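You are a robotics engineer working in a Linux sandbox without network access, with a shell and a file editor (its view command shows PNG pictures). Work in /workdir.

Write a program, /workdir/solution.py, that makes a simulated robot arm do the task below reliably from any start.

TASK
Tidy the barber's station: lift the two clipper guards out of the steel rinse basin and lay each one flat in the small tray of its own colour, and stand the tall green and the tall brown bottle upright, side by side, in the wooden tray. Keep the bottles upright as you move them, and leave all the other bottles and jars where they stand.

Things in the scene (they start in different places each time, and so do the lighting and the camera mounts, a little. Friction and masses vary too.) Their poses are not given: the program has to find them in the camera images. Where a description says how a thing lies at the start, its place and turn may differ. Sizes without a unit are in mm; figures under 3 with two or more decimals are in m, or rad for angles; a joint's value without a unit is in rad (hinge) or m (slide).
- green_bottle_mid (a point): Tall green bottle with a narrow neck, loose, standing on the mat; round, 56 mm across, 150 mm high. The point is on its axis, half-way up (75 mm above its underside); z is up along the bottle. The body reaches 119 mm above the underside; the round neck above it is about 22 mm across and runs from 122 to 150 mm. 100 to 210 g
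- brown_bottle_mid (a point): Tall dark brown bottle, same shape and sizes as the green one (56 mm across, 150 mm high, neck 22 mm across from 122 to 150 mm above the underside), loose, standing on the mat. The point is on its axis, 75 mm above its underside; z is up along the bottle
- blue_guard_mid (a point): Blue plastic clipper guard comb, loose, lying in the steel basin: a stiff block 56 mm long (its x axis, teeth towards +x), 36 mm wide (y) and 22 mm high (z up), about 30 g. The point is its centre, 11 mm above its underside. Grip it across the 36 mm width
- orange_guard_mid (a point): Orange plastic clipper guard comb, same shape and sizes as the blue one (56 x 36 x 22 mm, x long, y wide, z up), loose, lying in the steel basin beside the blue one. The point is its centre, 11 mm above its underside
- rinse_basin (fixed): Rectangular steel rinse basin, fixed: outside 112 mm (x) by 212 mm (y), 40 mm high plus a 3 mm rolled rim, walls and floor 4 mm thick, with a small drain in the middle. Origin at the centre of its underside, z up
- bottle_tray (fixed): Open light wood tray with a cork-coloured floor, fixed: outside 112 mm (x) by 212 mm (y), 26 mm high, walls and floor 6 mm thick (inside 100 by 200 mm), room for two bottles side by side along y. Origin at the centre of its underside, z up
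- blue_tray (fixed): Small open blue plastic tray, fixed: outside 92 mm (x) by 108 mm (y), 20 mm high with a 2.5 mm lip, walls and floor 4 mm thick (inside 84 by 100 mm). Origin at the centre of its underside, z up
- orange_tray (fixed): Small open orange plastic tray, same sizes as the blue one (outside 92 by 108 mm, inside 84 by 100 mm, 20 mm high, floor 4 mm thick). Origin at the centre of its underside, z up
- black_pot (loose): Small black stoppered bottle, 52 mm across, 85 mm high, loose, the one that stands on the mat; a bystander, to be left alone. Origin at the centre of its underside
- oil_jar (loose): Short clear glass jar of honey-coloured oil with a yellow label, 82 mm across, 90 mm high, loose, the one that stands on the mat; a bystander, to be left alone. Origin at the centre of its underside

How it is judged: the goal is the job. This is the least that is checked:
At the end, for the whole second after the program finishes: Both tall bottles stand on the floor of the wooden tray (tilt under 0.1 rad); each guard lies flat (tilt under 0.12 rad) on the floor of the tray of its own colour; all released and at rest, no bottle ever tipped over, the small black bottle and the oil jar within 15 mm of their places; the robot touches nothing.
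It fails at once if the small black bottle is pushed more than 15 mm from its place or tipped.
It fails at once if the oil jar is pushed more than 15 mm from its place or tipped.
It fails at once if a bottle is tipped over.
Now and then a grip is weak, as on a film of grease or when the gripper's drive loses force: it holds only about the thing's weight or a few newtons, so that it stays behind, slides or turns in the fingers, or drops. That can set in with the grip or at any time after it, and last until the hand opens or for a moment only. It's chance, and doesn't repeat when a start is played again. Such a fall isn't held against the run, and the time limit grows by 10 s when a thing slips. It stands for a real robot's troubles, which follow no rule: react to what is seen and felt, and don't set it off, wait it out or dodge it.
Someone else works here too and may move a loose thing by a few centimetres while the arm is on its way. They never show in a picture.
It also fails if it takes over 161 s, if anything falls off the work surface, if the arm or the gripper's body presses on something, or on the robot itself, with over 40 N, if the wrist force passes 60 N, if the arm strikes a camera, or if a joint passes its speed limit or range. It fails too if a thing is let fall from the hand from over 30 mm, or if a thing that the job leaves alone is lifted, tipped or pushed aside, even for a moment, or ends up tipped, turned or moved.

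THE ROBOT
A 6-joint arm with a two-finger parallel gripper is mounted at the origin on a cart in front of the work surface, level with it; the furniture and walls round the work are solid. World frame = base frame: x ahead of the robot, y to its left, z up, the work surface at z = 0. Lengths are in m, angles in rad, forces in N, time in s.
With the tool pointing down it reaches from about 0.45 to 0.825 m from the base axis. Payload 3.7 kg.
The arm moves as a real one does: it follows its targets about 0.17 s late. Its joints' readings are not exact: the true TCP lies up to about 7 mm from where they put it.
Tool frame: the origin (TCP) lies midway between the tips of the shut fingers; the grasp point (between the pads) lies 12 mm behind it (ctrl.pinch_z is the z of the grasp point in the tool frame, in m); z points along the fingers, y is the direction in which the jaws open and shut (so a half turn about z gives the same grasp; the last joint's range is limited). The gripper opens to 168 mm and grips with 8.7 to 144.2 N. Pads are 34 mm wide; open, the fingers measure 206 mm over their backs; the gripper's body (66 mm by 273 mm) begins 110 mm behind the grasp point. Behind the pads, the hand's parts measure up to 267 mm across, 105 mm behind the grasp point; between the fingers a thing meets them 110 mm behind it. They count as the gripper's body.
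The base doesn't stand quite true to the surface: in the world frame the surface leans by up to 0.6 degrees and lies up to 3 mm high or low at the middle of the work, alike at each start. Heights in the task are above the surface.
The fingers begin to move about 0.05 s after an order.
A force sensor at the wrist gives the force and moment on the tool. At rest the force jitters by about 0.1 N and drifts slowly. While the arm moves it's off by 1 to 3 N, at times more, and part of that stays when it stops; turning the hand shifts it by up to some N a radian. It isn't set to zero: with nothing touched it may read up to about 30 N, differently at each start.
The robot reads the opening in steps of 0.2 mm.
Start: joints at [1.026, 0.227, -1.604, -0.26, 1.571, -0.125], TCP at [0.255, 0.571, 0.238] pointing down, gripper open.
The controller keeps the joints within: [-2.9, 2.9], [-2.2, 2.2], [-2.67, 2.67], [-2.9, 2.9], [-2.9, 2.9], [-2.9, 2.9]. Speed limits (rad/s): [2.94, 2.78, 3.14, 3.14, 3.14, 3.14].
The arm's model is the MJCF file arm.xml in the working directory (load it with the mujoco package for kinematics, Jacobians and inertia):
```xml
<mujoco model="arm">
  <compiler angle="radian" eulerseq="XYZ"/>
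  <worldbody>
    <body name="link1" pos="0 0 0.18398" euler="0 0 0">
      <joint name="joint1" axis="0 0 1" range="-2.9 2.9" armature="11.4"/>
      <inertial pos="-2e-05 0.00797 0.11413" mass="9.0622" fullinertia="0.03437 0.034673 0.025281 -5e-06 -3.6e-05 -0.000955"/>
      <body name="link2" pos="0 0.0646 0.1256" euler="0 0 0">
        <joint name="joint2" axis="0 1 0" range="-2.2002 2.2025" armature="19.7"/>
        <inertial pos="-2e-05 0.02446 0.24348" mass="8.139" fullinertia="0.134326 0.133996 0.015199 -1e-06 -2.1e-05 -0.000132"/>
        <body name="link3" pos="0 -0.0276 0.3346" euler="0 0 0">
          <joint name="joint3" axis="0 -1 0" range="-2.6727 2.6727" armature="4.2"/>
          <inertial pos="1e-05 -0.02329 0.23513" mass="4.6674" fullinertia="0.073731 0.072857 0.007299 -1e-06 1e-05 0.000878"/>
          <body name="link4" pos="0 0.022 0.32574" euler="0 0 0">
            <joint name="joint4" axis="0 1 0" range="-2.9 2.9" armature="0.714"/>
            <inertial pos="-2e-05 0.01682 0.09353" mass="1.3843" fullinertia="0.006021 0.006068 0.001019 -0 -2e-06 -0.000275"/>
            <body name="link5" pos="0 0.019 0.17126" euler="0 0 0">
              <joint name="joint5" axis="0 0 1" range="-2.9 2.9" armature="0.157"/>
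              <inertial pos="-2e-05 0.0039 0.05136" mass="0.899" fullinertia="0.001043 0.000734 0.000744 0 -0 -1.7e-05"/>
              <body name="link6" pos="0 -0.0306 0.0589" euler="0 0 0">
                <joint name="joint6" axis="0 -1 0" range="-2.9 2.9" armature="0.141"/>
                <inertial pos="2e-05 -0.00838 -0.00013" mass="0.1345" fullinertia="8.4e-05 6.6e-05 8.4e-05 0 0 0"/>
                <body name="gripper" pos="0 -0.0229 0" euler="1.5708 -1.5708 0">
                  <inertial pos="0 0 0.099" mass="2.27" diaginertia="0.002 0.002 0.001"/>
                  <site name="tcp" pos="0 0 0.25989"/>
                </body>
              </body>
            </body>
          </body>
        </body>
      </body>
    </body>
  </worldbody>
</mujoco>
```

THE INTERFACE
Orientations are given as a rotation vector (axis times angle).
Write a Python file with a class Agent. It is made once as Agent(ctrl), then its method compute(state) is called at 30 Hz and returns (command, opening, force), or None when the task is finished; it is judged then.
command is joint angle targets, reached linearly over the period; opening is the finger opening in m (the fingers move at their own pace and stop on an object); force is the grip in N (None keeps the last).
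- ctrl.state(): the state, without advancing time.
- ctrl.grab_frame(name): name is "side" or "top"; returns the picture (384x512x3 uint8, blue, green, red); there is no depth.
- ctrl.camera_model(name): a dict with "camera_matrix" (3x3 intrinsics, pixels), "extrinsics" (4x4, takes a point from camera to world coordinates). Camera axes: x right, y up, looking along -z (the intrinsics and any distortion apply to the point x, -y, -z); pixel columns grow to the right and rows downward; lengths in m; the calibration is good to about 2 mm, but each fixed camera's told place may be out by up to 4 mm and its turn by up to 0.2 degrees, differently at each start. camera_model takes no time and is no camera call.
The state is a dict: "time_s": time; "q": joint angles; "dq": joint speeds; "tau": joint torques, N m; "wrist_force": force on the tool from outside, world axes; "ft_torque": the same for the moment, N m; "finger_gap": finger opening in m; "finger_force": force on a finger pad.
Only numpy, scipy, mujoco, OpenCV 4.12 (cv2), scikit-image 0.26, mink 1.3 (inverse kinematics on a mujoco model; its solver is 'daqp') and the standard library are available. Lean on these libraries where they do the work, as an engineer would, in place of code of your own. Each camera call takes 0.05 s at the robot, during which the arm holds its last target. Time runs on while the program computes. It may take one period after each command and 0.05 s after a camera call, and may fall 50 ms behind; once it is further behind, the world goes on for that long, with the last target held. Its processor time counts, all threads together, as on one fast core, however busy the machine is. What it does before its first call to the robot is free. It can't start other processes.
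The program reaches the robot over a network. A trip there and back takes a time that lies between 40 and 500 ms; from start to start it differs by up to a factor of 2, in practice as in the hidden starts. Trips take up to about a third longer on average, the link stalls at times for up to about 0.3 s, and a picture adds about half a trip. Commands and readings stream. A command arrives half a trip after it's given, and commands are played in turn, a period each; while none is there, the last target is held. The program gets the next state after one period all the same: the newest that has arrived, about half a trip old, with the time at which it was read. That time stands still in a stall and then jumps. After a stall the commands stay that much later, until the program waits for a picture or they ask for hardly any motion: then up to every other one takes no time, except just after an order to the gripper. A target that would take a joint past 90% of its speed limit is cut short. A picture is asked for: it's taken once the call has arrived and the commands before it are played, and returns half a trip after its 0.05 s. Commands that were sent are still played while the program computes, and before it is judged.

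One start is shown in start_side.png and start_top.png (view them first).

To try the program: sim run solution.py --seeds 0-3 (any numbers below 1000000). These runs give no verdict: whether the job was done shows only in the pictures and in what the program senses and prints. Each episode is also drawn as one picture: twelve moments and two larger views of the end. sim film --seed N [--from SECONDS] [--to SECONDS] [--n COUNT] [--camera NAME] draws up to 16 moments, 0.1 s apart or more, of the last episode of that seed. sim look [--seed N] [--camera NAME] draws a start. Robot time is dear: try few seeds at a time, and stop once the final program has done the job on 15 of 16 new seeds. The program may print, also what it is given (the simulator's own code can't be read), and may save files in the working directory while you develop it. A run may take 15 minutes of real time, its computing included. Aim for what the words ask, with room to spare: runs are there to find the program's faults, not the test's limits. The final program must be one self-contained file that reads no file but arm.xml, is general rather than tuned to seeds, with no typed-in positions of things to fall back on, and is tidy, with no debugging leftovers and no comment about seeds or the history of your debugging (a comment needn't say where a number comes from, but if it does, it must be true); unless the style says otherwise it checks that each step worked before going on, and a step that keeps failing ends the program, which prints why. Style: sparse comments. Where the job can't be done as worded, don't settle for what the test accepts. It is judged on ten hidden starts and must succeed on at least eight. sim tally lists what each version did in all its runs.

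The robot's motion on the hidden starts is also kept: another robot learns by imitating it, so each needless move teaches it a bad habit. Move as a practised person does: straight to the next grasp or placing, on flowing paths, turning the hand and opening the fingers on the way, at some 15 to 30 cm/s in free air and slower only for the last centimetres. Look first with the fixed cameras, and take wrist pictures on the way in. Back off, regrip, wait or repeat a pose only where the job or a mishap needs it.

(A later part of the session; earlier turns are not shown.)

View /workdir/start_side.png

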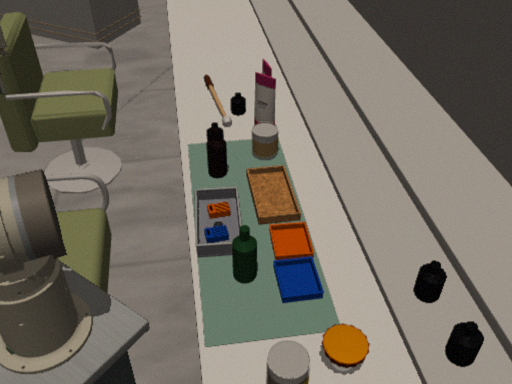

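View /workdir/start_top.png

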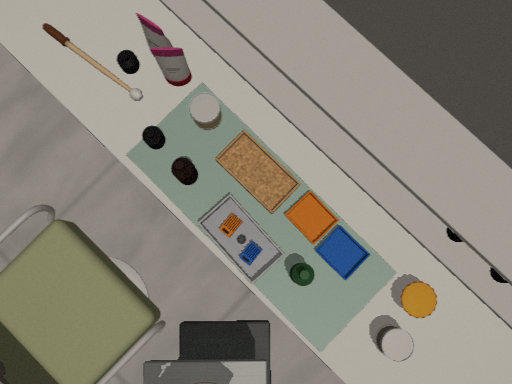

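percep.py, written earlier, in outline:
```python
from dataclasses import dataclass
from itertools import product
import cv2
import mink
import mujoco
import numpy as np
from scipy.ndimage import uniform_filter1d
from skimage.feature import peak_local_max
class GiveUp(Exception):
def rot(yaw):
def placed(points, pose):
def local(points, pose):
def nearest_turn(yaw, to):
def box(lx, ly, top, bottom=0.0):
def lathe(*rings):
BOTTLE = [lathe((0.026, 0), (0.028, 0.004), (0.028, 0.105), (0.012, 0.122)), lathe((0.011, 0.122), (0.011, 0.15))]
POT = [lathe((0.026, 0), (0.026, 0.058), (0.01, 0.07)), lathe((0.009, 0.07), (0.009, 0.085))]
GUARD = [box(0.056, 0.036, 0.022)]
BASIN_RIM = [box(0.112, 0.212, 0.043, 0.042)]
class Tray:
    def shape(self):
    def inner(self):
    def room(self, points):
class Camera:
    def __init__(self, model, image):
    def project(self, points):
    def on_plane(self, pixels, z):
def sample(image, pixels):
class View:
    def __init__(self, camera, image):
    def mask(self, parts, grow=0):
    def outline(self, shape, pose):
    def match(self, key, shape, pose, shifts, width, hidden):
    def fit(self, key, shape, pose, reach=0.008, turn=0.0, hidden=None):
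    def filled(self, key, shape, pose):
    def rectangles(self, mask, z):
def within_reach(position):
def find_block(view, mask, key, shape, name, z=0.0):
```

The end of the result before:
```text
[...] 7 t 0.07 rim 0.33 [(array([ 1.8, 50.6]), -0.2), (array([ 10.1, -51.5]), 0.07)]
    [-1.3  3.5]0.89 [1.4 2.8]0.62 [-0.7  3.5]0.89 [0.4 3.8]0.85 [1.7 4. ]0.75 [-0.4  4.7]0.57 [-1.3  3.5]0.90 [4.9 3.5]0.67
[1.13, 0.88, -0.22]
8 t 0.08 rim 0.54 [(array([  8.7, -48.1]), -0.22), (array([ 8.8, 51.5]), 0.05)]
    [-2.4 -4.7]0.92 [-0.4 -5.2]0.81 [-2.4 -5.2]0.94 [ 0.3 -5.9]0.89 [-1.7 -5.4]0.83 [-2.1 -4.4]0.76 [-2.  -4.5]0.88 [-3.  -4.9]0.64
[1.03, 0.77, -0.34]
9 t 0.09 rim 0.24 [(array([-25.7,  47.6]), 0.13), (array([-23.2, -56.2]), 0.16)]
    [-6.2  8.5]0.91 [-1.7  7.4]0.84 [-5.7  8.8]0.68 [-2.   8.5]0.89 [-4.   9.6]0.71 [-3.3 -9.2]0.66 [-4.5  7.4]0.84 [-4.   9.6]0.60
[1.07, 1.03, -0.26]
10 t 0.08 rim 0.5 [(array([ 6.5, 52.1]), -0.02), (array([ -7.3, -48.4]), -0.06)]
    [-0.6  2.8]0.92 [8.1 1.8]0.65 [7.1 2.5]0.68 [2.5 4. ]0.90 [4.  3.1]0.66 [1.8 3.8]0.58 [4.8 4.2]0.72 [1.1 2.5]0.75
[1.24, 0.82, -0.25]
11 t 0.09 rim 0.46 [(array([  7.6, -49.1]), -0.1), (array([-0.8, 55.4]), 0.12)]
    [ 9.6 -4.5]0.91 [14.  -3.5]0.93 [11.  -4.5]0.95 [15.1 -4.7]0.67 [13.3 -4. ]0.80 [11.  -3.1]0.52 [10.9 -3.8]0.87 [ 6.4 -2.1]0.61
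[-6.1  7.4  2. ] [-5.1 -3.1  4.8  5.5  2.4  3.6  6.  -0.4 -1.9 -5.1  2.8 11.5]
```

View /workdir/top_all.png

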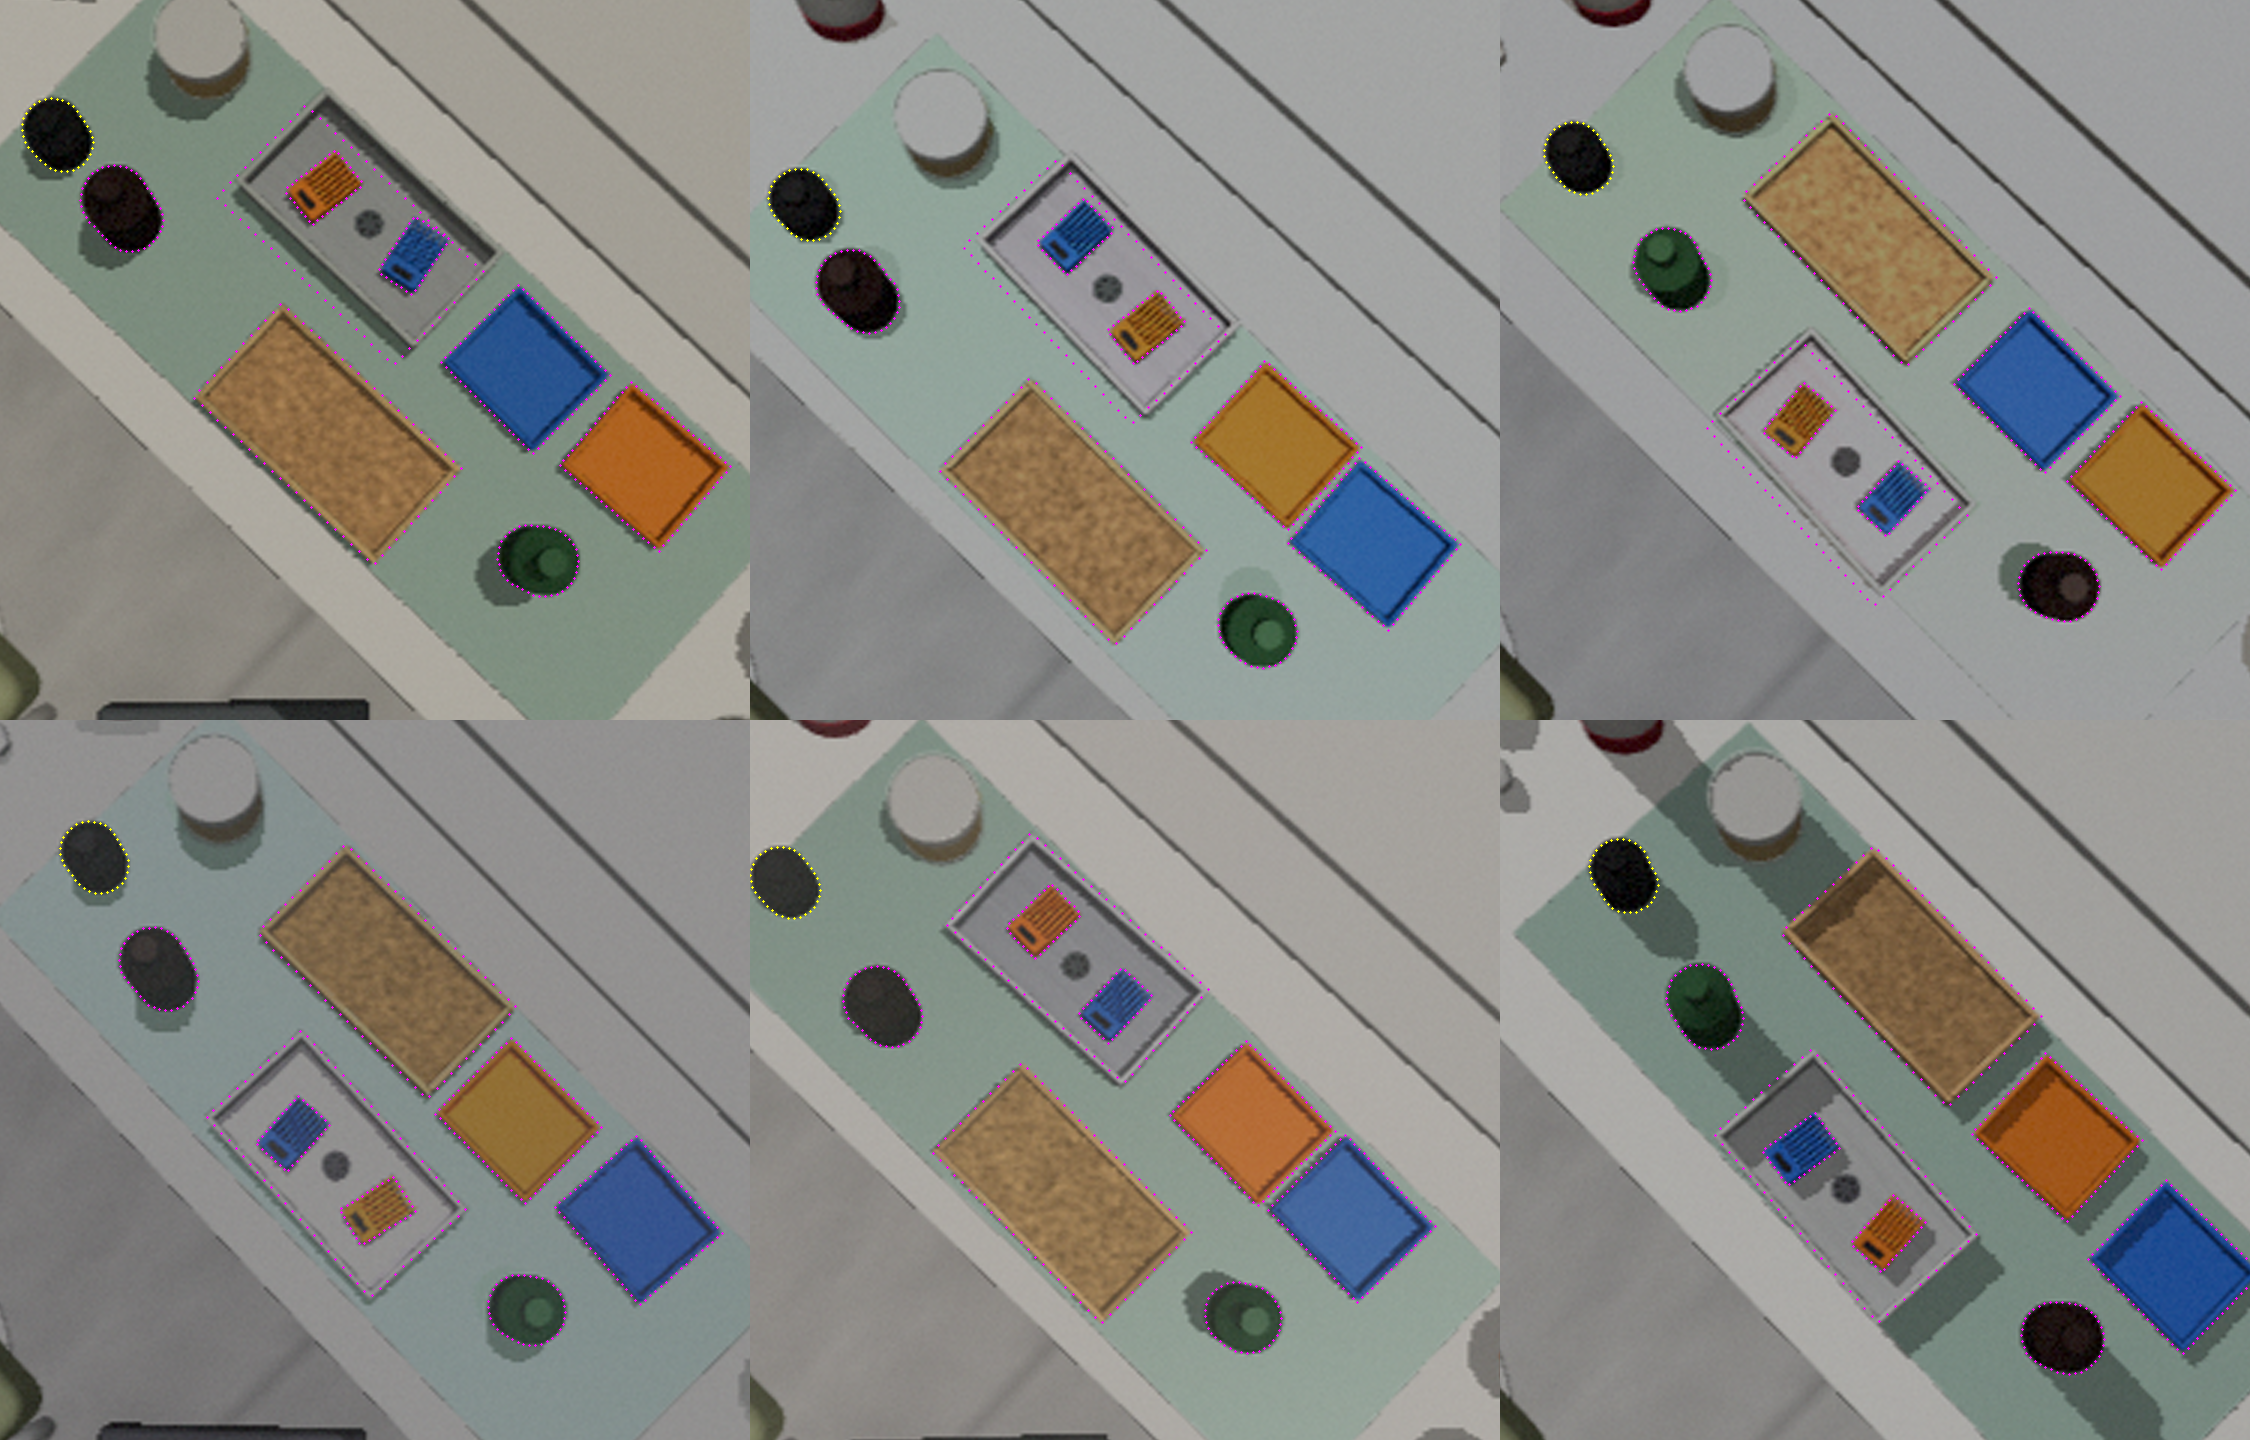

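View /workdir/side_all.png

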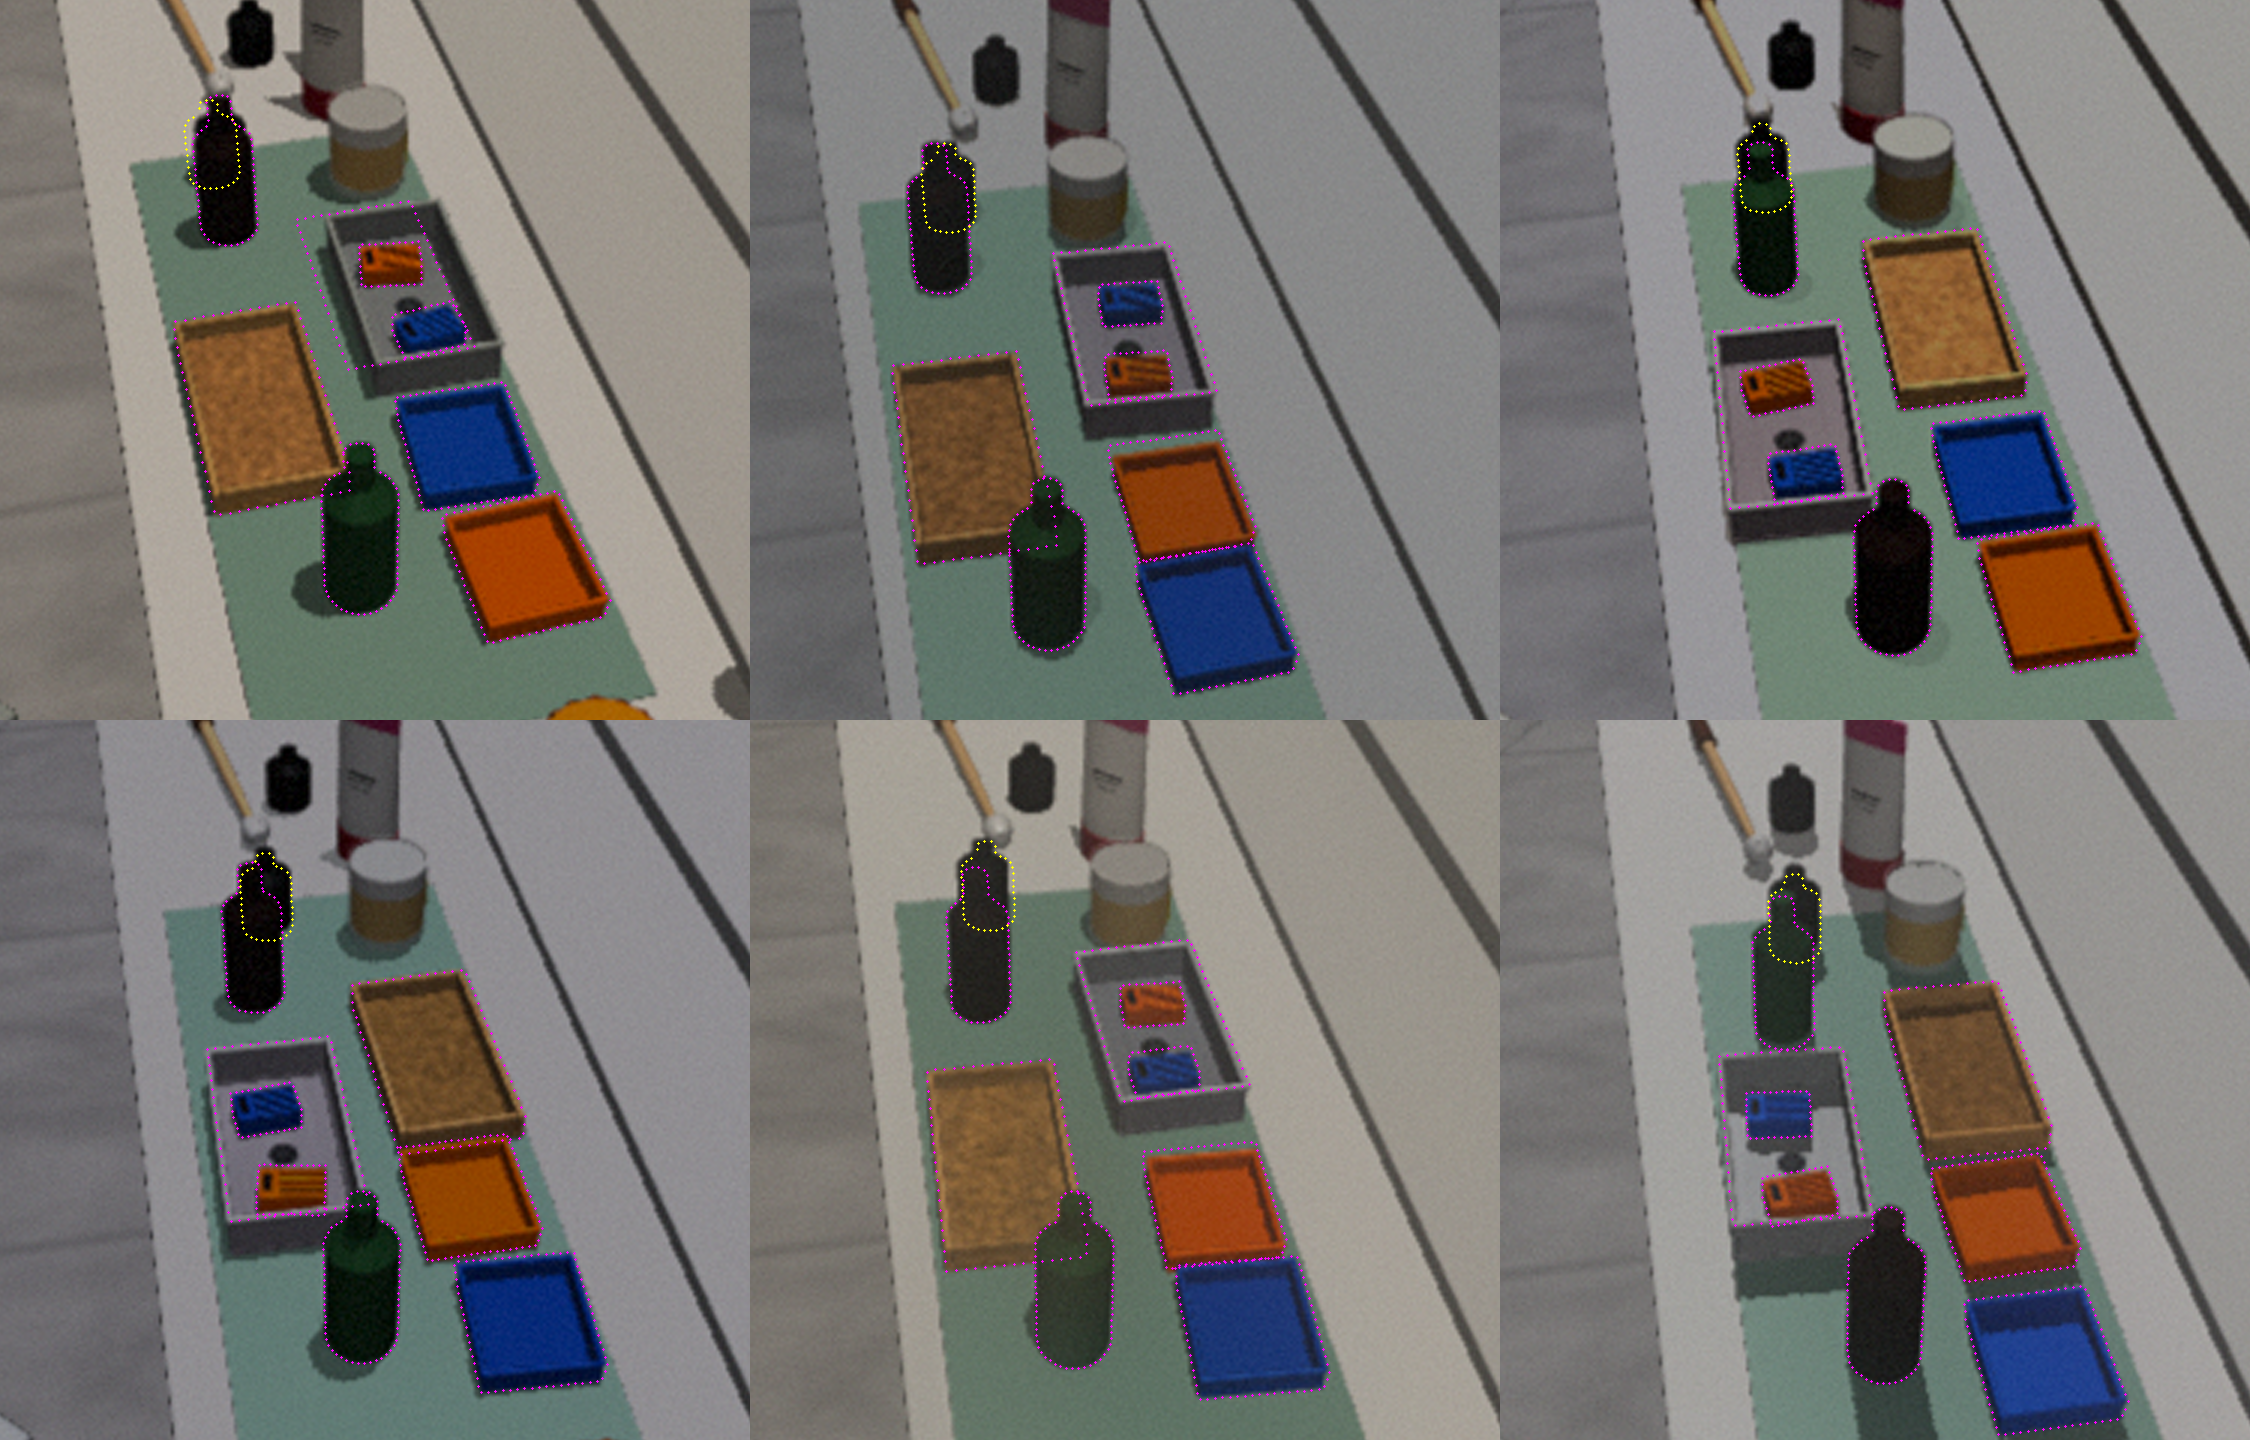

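```bash
cd /workdir; cat > mkprobe3.py <<'E'
src=open('percep.py').read()+'''
import pickle,time
class Agent:
    def __init__(s, ctrl):
        s.c=ctrl; s.m=mujoco.MjModel.from_xml_path('arm.xml'); s.cfg=mink.Configuration(s.m)
        s.task=mink.FrameTask('tcp','site',1.,1.); s.st=ctrl.state(); s.cfg.update(s.st['q']); s.g=s.run(); s.log=[]; s.pics=[]
    def ik(s,p):
        c,n=np.cos(p[3]),np.sin(p[3]); Rm=np.array([[-n,c,0],[c,n,0],[0,0,-1.]])
        s.task.set_target(mink.SE3.from_rotation_and_translation(mink.SO3.from_matrix(Rm),p[:3]))
        for _ in range(3): s.cfg.integrate_inplace(mink.solve_ik(s.cfg,[s.task],1.,'daqp',damping=1e-6),1.)
        s.p=np.array(p); return s.cfg.q.copy()
    def fk(s,q):
        d=mujoco.MjData(s.m); d.qpos[:]=q; mujoco.mj_kinematics(s.m,d); return d.site_xpos[0].copy()
    def go(s,g,dur,o):
        p=s.p;g=np.array(g)
        for t in np.linspace(0,1,int(dur*30))[1:]: yield s.ik(p+(g-p)*t**3*(10-15*t+6*t*t)),o,10.
        for _ in range(6): yield s.ik(g),o,10.
    def pic(s):
        d={'p':s.p}
        for n in('side','top'): d[n]=s.c.grab_frame(n); d[n+'_m']=s.c.camera_model(n)
        d['state']=s.c.state(); s.pics.append(d); return d
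    def run(s):
        T=s.cfg.get_transform_frame_to_world('tcp','site').as_matrix()
        s.p=np.r_[T[:3,3],np.arctan2(T[1,1],T[0,1])]; y=np.pi/4-np.pi
        d=s.pic(); top=View(Camera(d['top_m'],d['top']),d['top'])
        small=[box(.094,.11,.0225)]
        B=find_block(top,(-top.warm>.4)&(top.bright>.2),'blue',small,'b');O=find_block(top,(top.warm>.6)&(top.bright>.2),'orange',small,'o')
        m=cv2.morphologyEx(((top.warm>.25)&(top.mask([placed(small[0],O)],2)==0)).astype('u1'),cv2.MORPH_OPEN,np.ones((3,3)))
        W=find_block(top,m,'orange',[box(.112,.212,.026)],'w')
        yield from s.go([*W[:2],.19,y],3,.06)
        if W[0]<.55:
            yield from s.go([*W[:2],.06,y+np.pi/2],1.8,.06); s.pic()
            yield from s.go([*W[:2],.06,y+np.pi/2],.5,.12); s.pic()
            yield from s.go([*W[:2],.06,y],1.3,.0)
        for P,f in ((W,.006),(min(B,O,key=lambda p:p[1]),.004)):
            yield from s.go([*P[:2],.18,y],1.2,.0)
            yield from s.go([*P[:2],f+.012,y],1.3,.0)
            for _ in range(10): yield s.ik(s.p),0.,10.
            f0=s.st['wrist_force'][2]; tr=[]
            while s.st['wrist_force'][2]-f0<2.5 and s.p[2]>-.01: yield s.ik(s.p-[0,0,.0001,0]),0.,10.
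            z=s.fk(s.st['q'])[2]
            for _ in range(16):
                tr.append((round(s.p[2]*1e3,1).item(),round(s.fk(s.st['q'])[2]*1e3,2).item(),round(s.st['wrist_force'][2]-f0,1).item())); yield s.ik(s.p+[0,0,.0001,0]),0.,10.
            print(P[:2].round(3),'surface mm',round((z-f)*1e3,1),tr[::3])
            yield from s.go([*P[:2],.18,y],1.,.0)
        pickle.dump(s.pics,open('data/last.pkl','wb'))
    def compute(s,st):
        s.st=st; return next(s.g,None)
'''
open('probe3.py','w').write(src)
E
python mkprobe3.py; for s in 5 8 11 0; do sim run probe3.py --seeds $s; cp data/last.pkl data/t$s.pkl; done
python -c "
import cv2,pickle,numpy as np
from percep import *
P=pickle.load(open('data/t0.pkl','rb'));o=[]
for d in P[1:]:
  c=Camera(d['side_m'],d['side']);im=cv2.resize(d['side'],None,fx=7,fy=7,interpolation=cv2.INTER_CUBIC);im=np.clip(im*1.6,0,255).astype('u1')
  p=d['p']-[0,0,0,np.pi/2];g=d['state']['finger_gap']/2
  for y in (-g-.019,-g,g,g+.019):
   for z in np.arange(0,.12,.01):
    for x in(.017,-.017):
     u=c.project(placed(np.array([[x,y,z]]),p))[0];cv2.circle(im,tuple(np.round(u*7+3).astype(int)),2,(255,0,255) if x>0 else (0,255,0),-1)
  o.append(im[700:1650,1050:2100])
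cv2.imwrite('a.png',np.hstack(o))"
```

View /workdir/a.png

```text
seed 5: ran (25.91 s)
  peaks (forces smoothed over 0.04 s; joint_speed as a share of its limit): {'wrist_N': 33.92, 'joint_speed': 0.35}
  printed:
    [ 0.681 -0.165] surface mm -3.5 [(1.3, 2.54, 3.8), (1.6, 2.48, 10.0), (1.9, 2.45, 15.1), (2.2, 2.4, 22.6), (2.5, 2.39, 25.9), (2.8, 2.39, 25.7)]
    [ 0.454 -0.411] surface mm -3.6 [(-0.5, 0.45, 3.2), (-0.2, 0.37, 14.8), (0.1, 0.33, 24.1), (0.4, 0.32, 26.9), (0.7, 0.32, 26.9), (1.0, 0.32, 27.0)]
seed 5 drawn, picture: /workdir/pics/film_14_5.png
1 run
seed 8: stopped at 23.16 s: the force at the wrist passed 60 N (23.16 s)
  peaks (forces smoothed over 0.04 s; joint_speed as a share of its limit): {'wrist_N': 60.08, 'joint_speed': 0.36}
  printed:
    [ 0.653 -0.158] surface mm -3.1 [(1.3, 2.91, 2.7), (1.6, 2.81, 13.6), (1.9, 2.77, 20.3), (2.2, 2.73, 28.5), (2.5, 2.7, 37.1), (2.8, 2.69, 38.1)]
seed 8 drawn, picture: /workdir/pics/film_15_8.png
1 run
seed 11: ran (26.03 s)
  peaks (forces smoothed over 0.04 s; joint_speed as a share of its limit): {'wrist_N': 50.37, 'joint_speed': 0.37}
  printed:
    [ 0.677 -0.194] surface mm -3.7 [(1.3, 2.32, 4.4), (1.6, 2.27, 9.8), (1.9, 2.22, 17.6), (2.2, 2.19, 21.1), (2.5, 2.2, 21.2), (2.8, 2.2, 21.2)]
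    [ 0.424 -0.423] surface mm -3.4 [(-0.7, 0.6, 3.5), (-0.4, 0.51, 16.0), (-0.1, 0.48, 24.8), (0.2, 0.45, 33.2), (0.5, 0.42, 40.4), (0.8, 0.42, 40.2)]
seed 11 drawn, picture: /workdir/pics/film_16_11.png
1 run
seed 0: stopped at 17.52 s: the force at the wrist passed 60 N (17.52 s)
  peaks (forces smoothed over 0.04 s; joint_speed as a share of its limit): {'wrist_N': 60.1, 'joint_speed': 0.71}
seed 0 drawn, picture: /workdir/pics/film_17_0.png
1 run
Traceback (most recent call last):
  File "<string>", line 13, in <module>
    cv2.imwrite('a.png',np.hstack(o))
                        ~~~~~~~~~^^^
ValueError: need at least one array to concatenate
```

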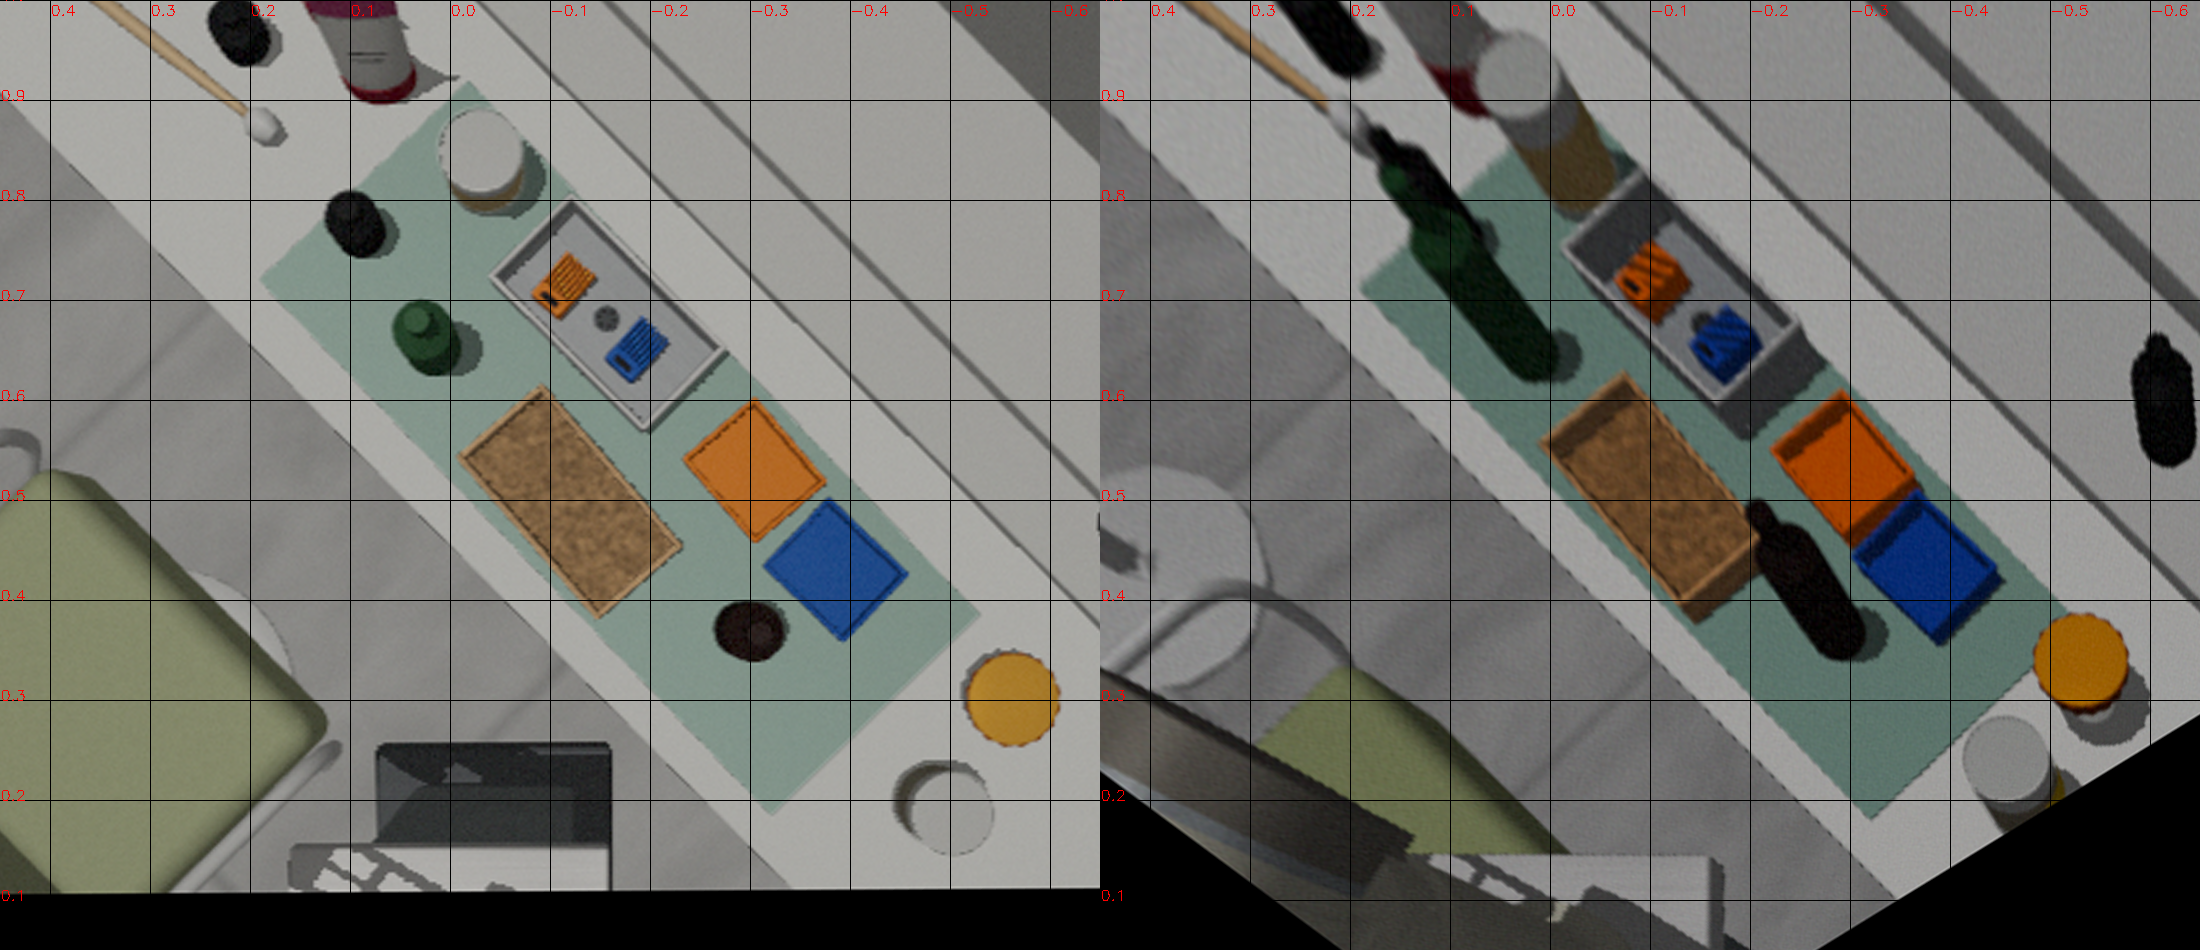

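```bash
cd /workdir; sed -i 's/for P,f in ((W.*$/for P,f in ():/; s/yield from s.go(\[\*W\[:2\],.06,y\],1.3,.0)/pass/' mkprobe3.py; python mkprobe3.py; sim run probe3.py --seeds 0; cp data/last.pkl data/t0.pkl
cat > fv.py <<'E'
import cv2,pickle,numpy as np
from percep import *
P=pickle.load(open('data/t0.pkl','rb'));o=[]
for d in P[1:]:
  c=Camera(d['side_m'],d['side']);c.origin+=rot(np.pi/4)@[.004,-.005,0];im=cv2.resize(d['side'],None,fx=7,fy=7,interpolation=cv2.INTER_CUBIC);im=np.clip(im*1.8,0,255).astype('u1')
  p=d['p']-[0,0,0,np.pi/2];g=d['state']['finger_gap']/2
  for y in (-g-.019,-g,g,g+.019):
   for z in np.arange(0,.12,.01):
    for x in(.017,-.017):
     u=c.project(placed(np.array([[x,y,z]]),p))[0];cv2.circle(im,tuple(np.round(u*7+3).astype(int)),2,(255,0,255) if x>0 else (0,255,0),-1)
  o.append(im[700:1650,1050:2100])
cv2.imwrite('a.png',np.hstack(o))
E
python fv.py
```

View /workdir/a.png

```text
seed 0: ran (9.08 s)
  peaks (forces smoothed over 0.04 s; joint_speed as a share of its limit): {'wrist_N': 1.67, 'joint_speed': 0.51}
seed 0 drawn, picture: /workdir/pics/film_18_0.png
1 run
```

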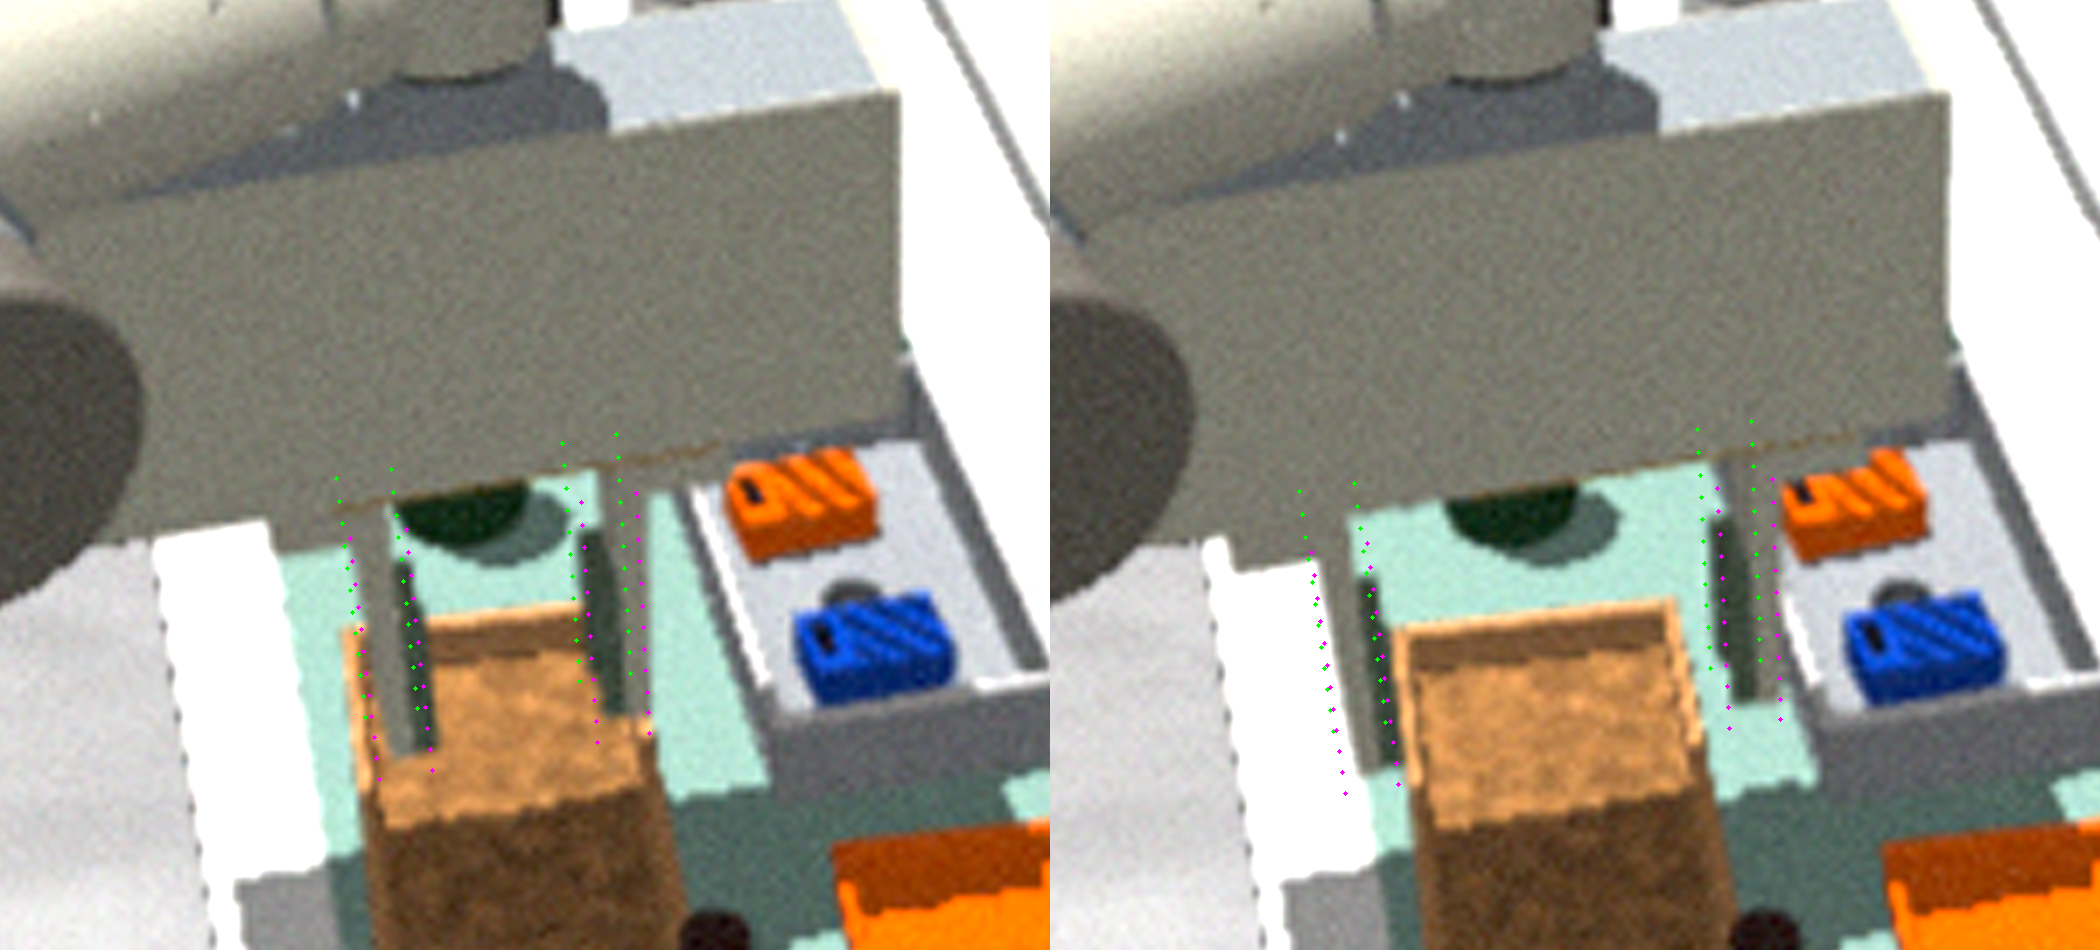

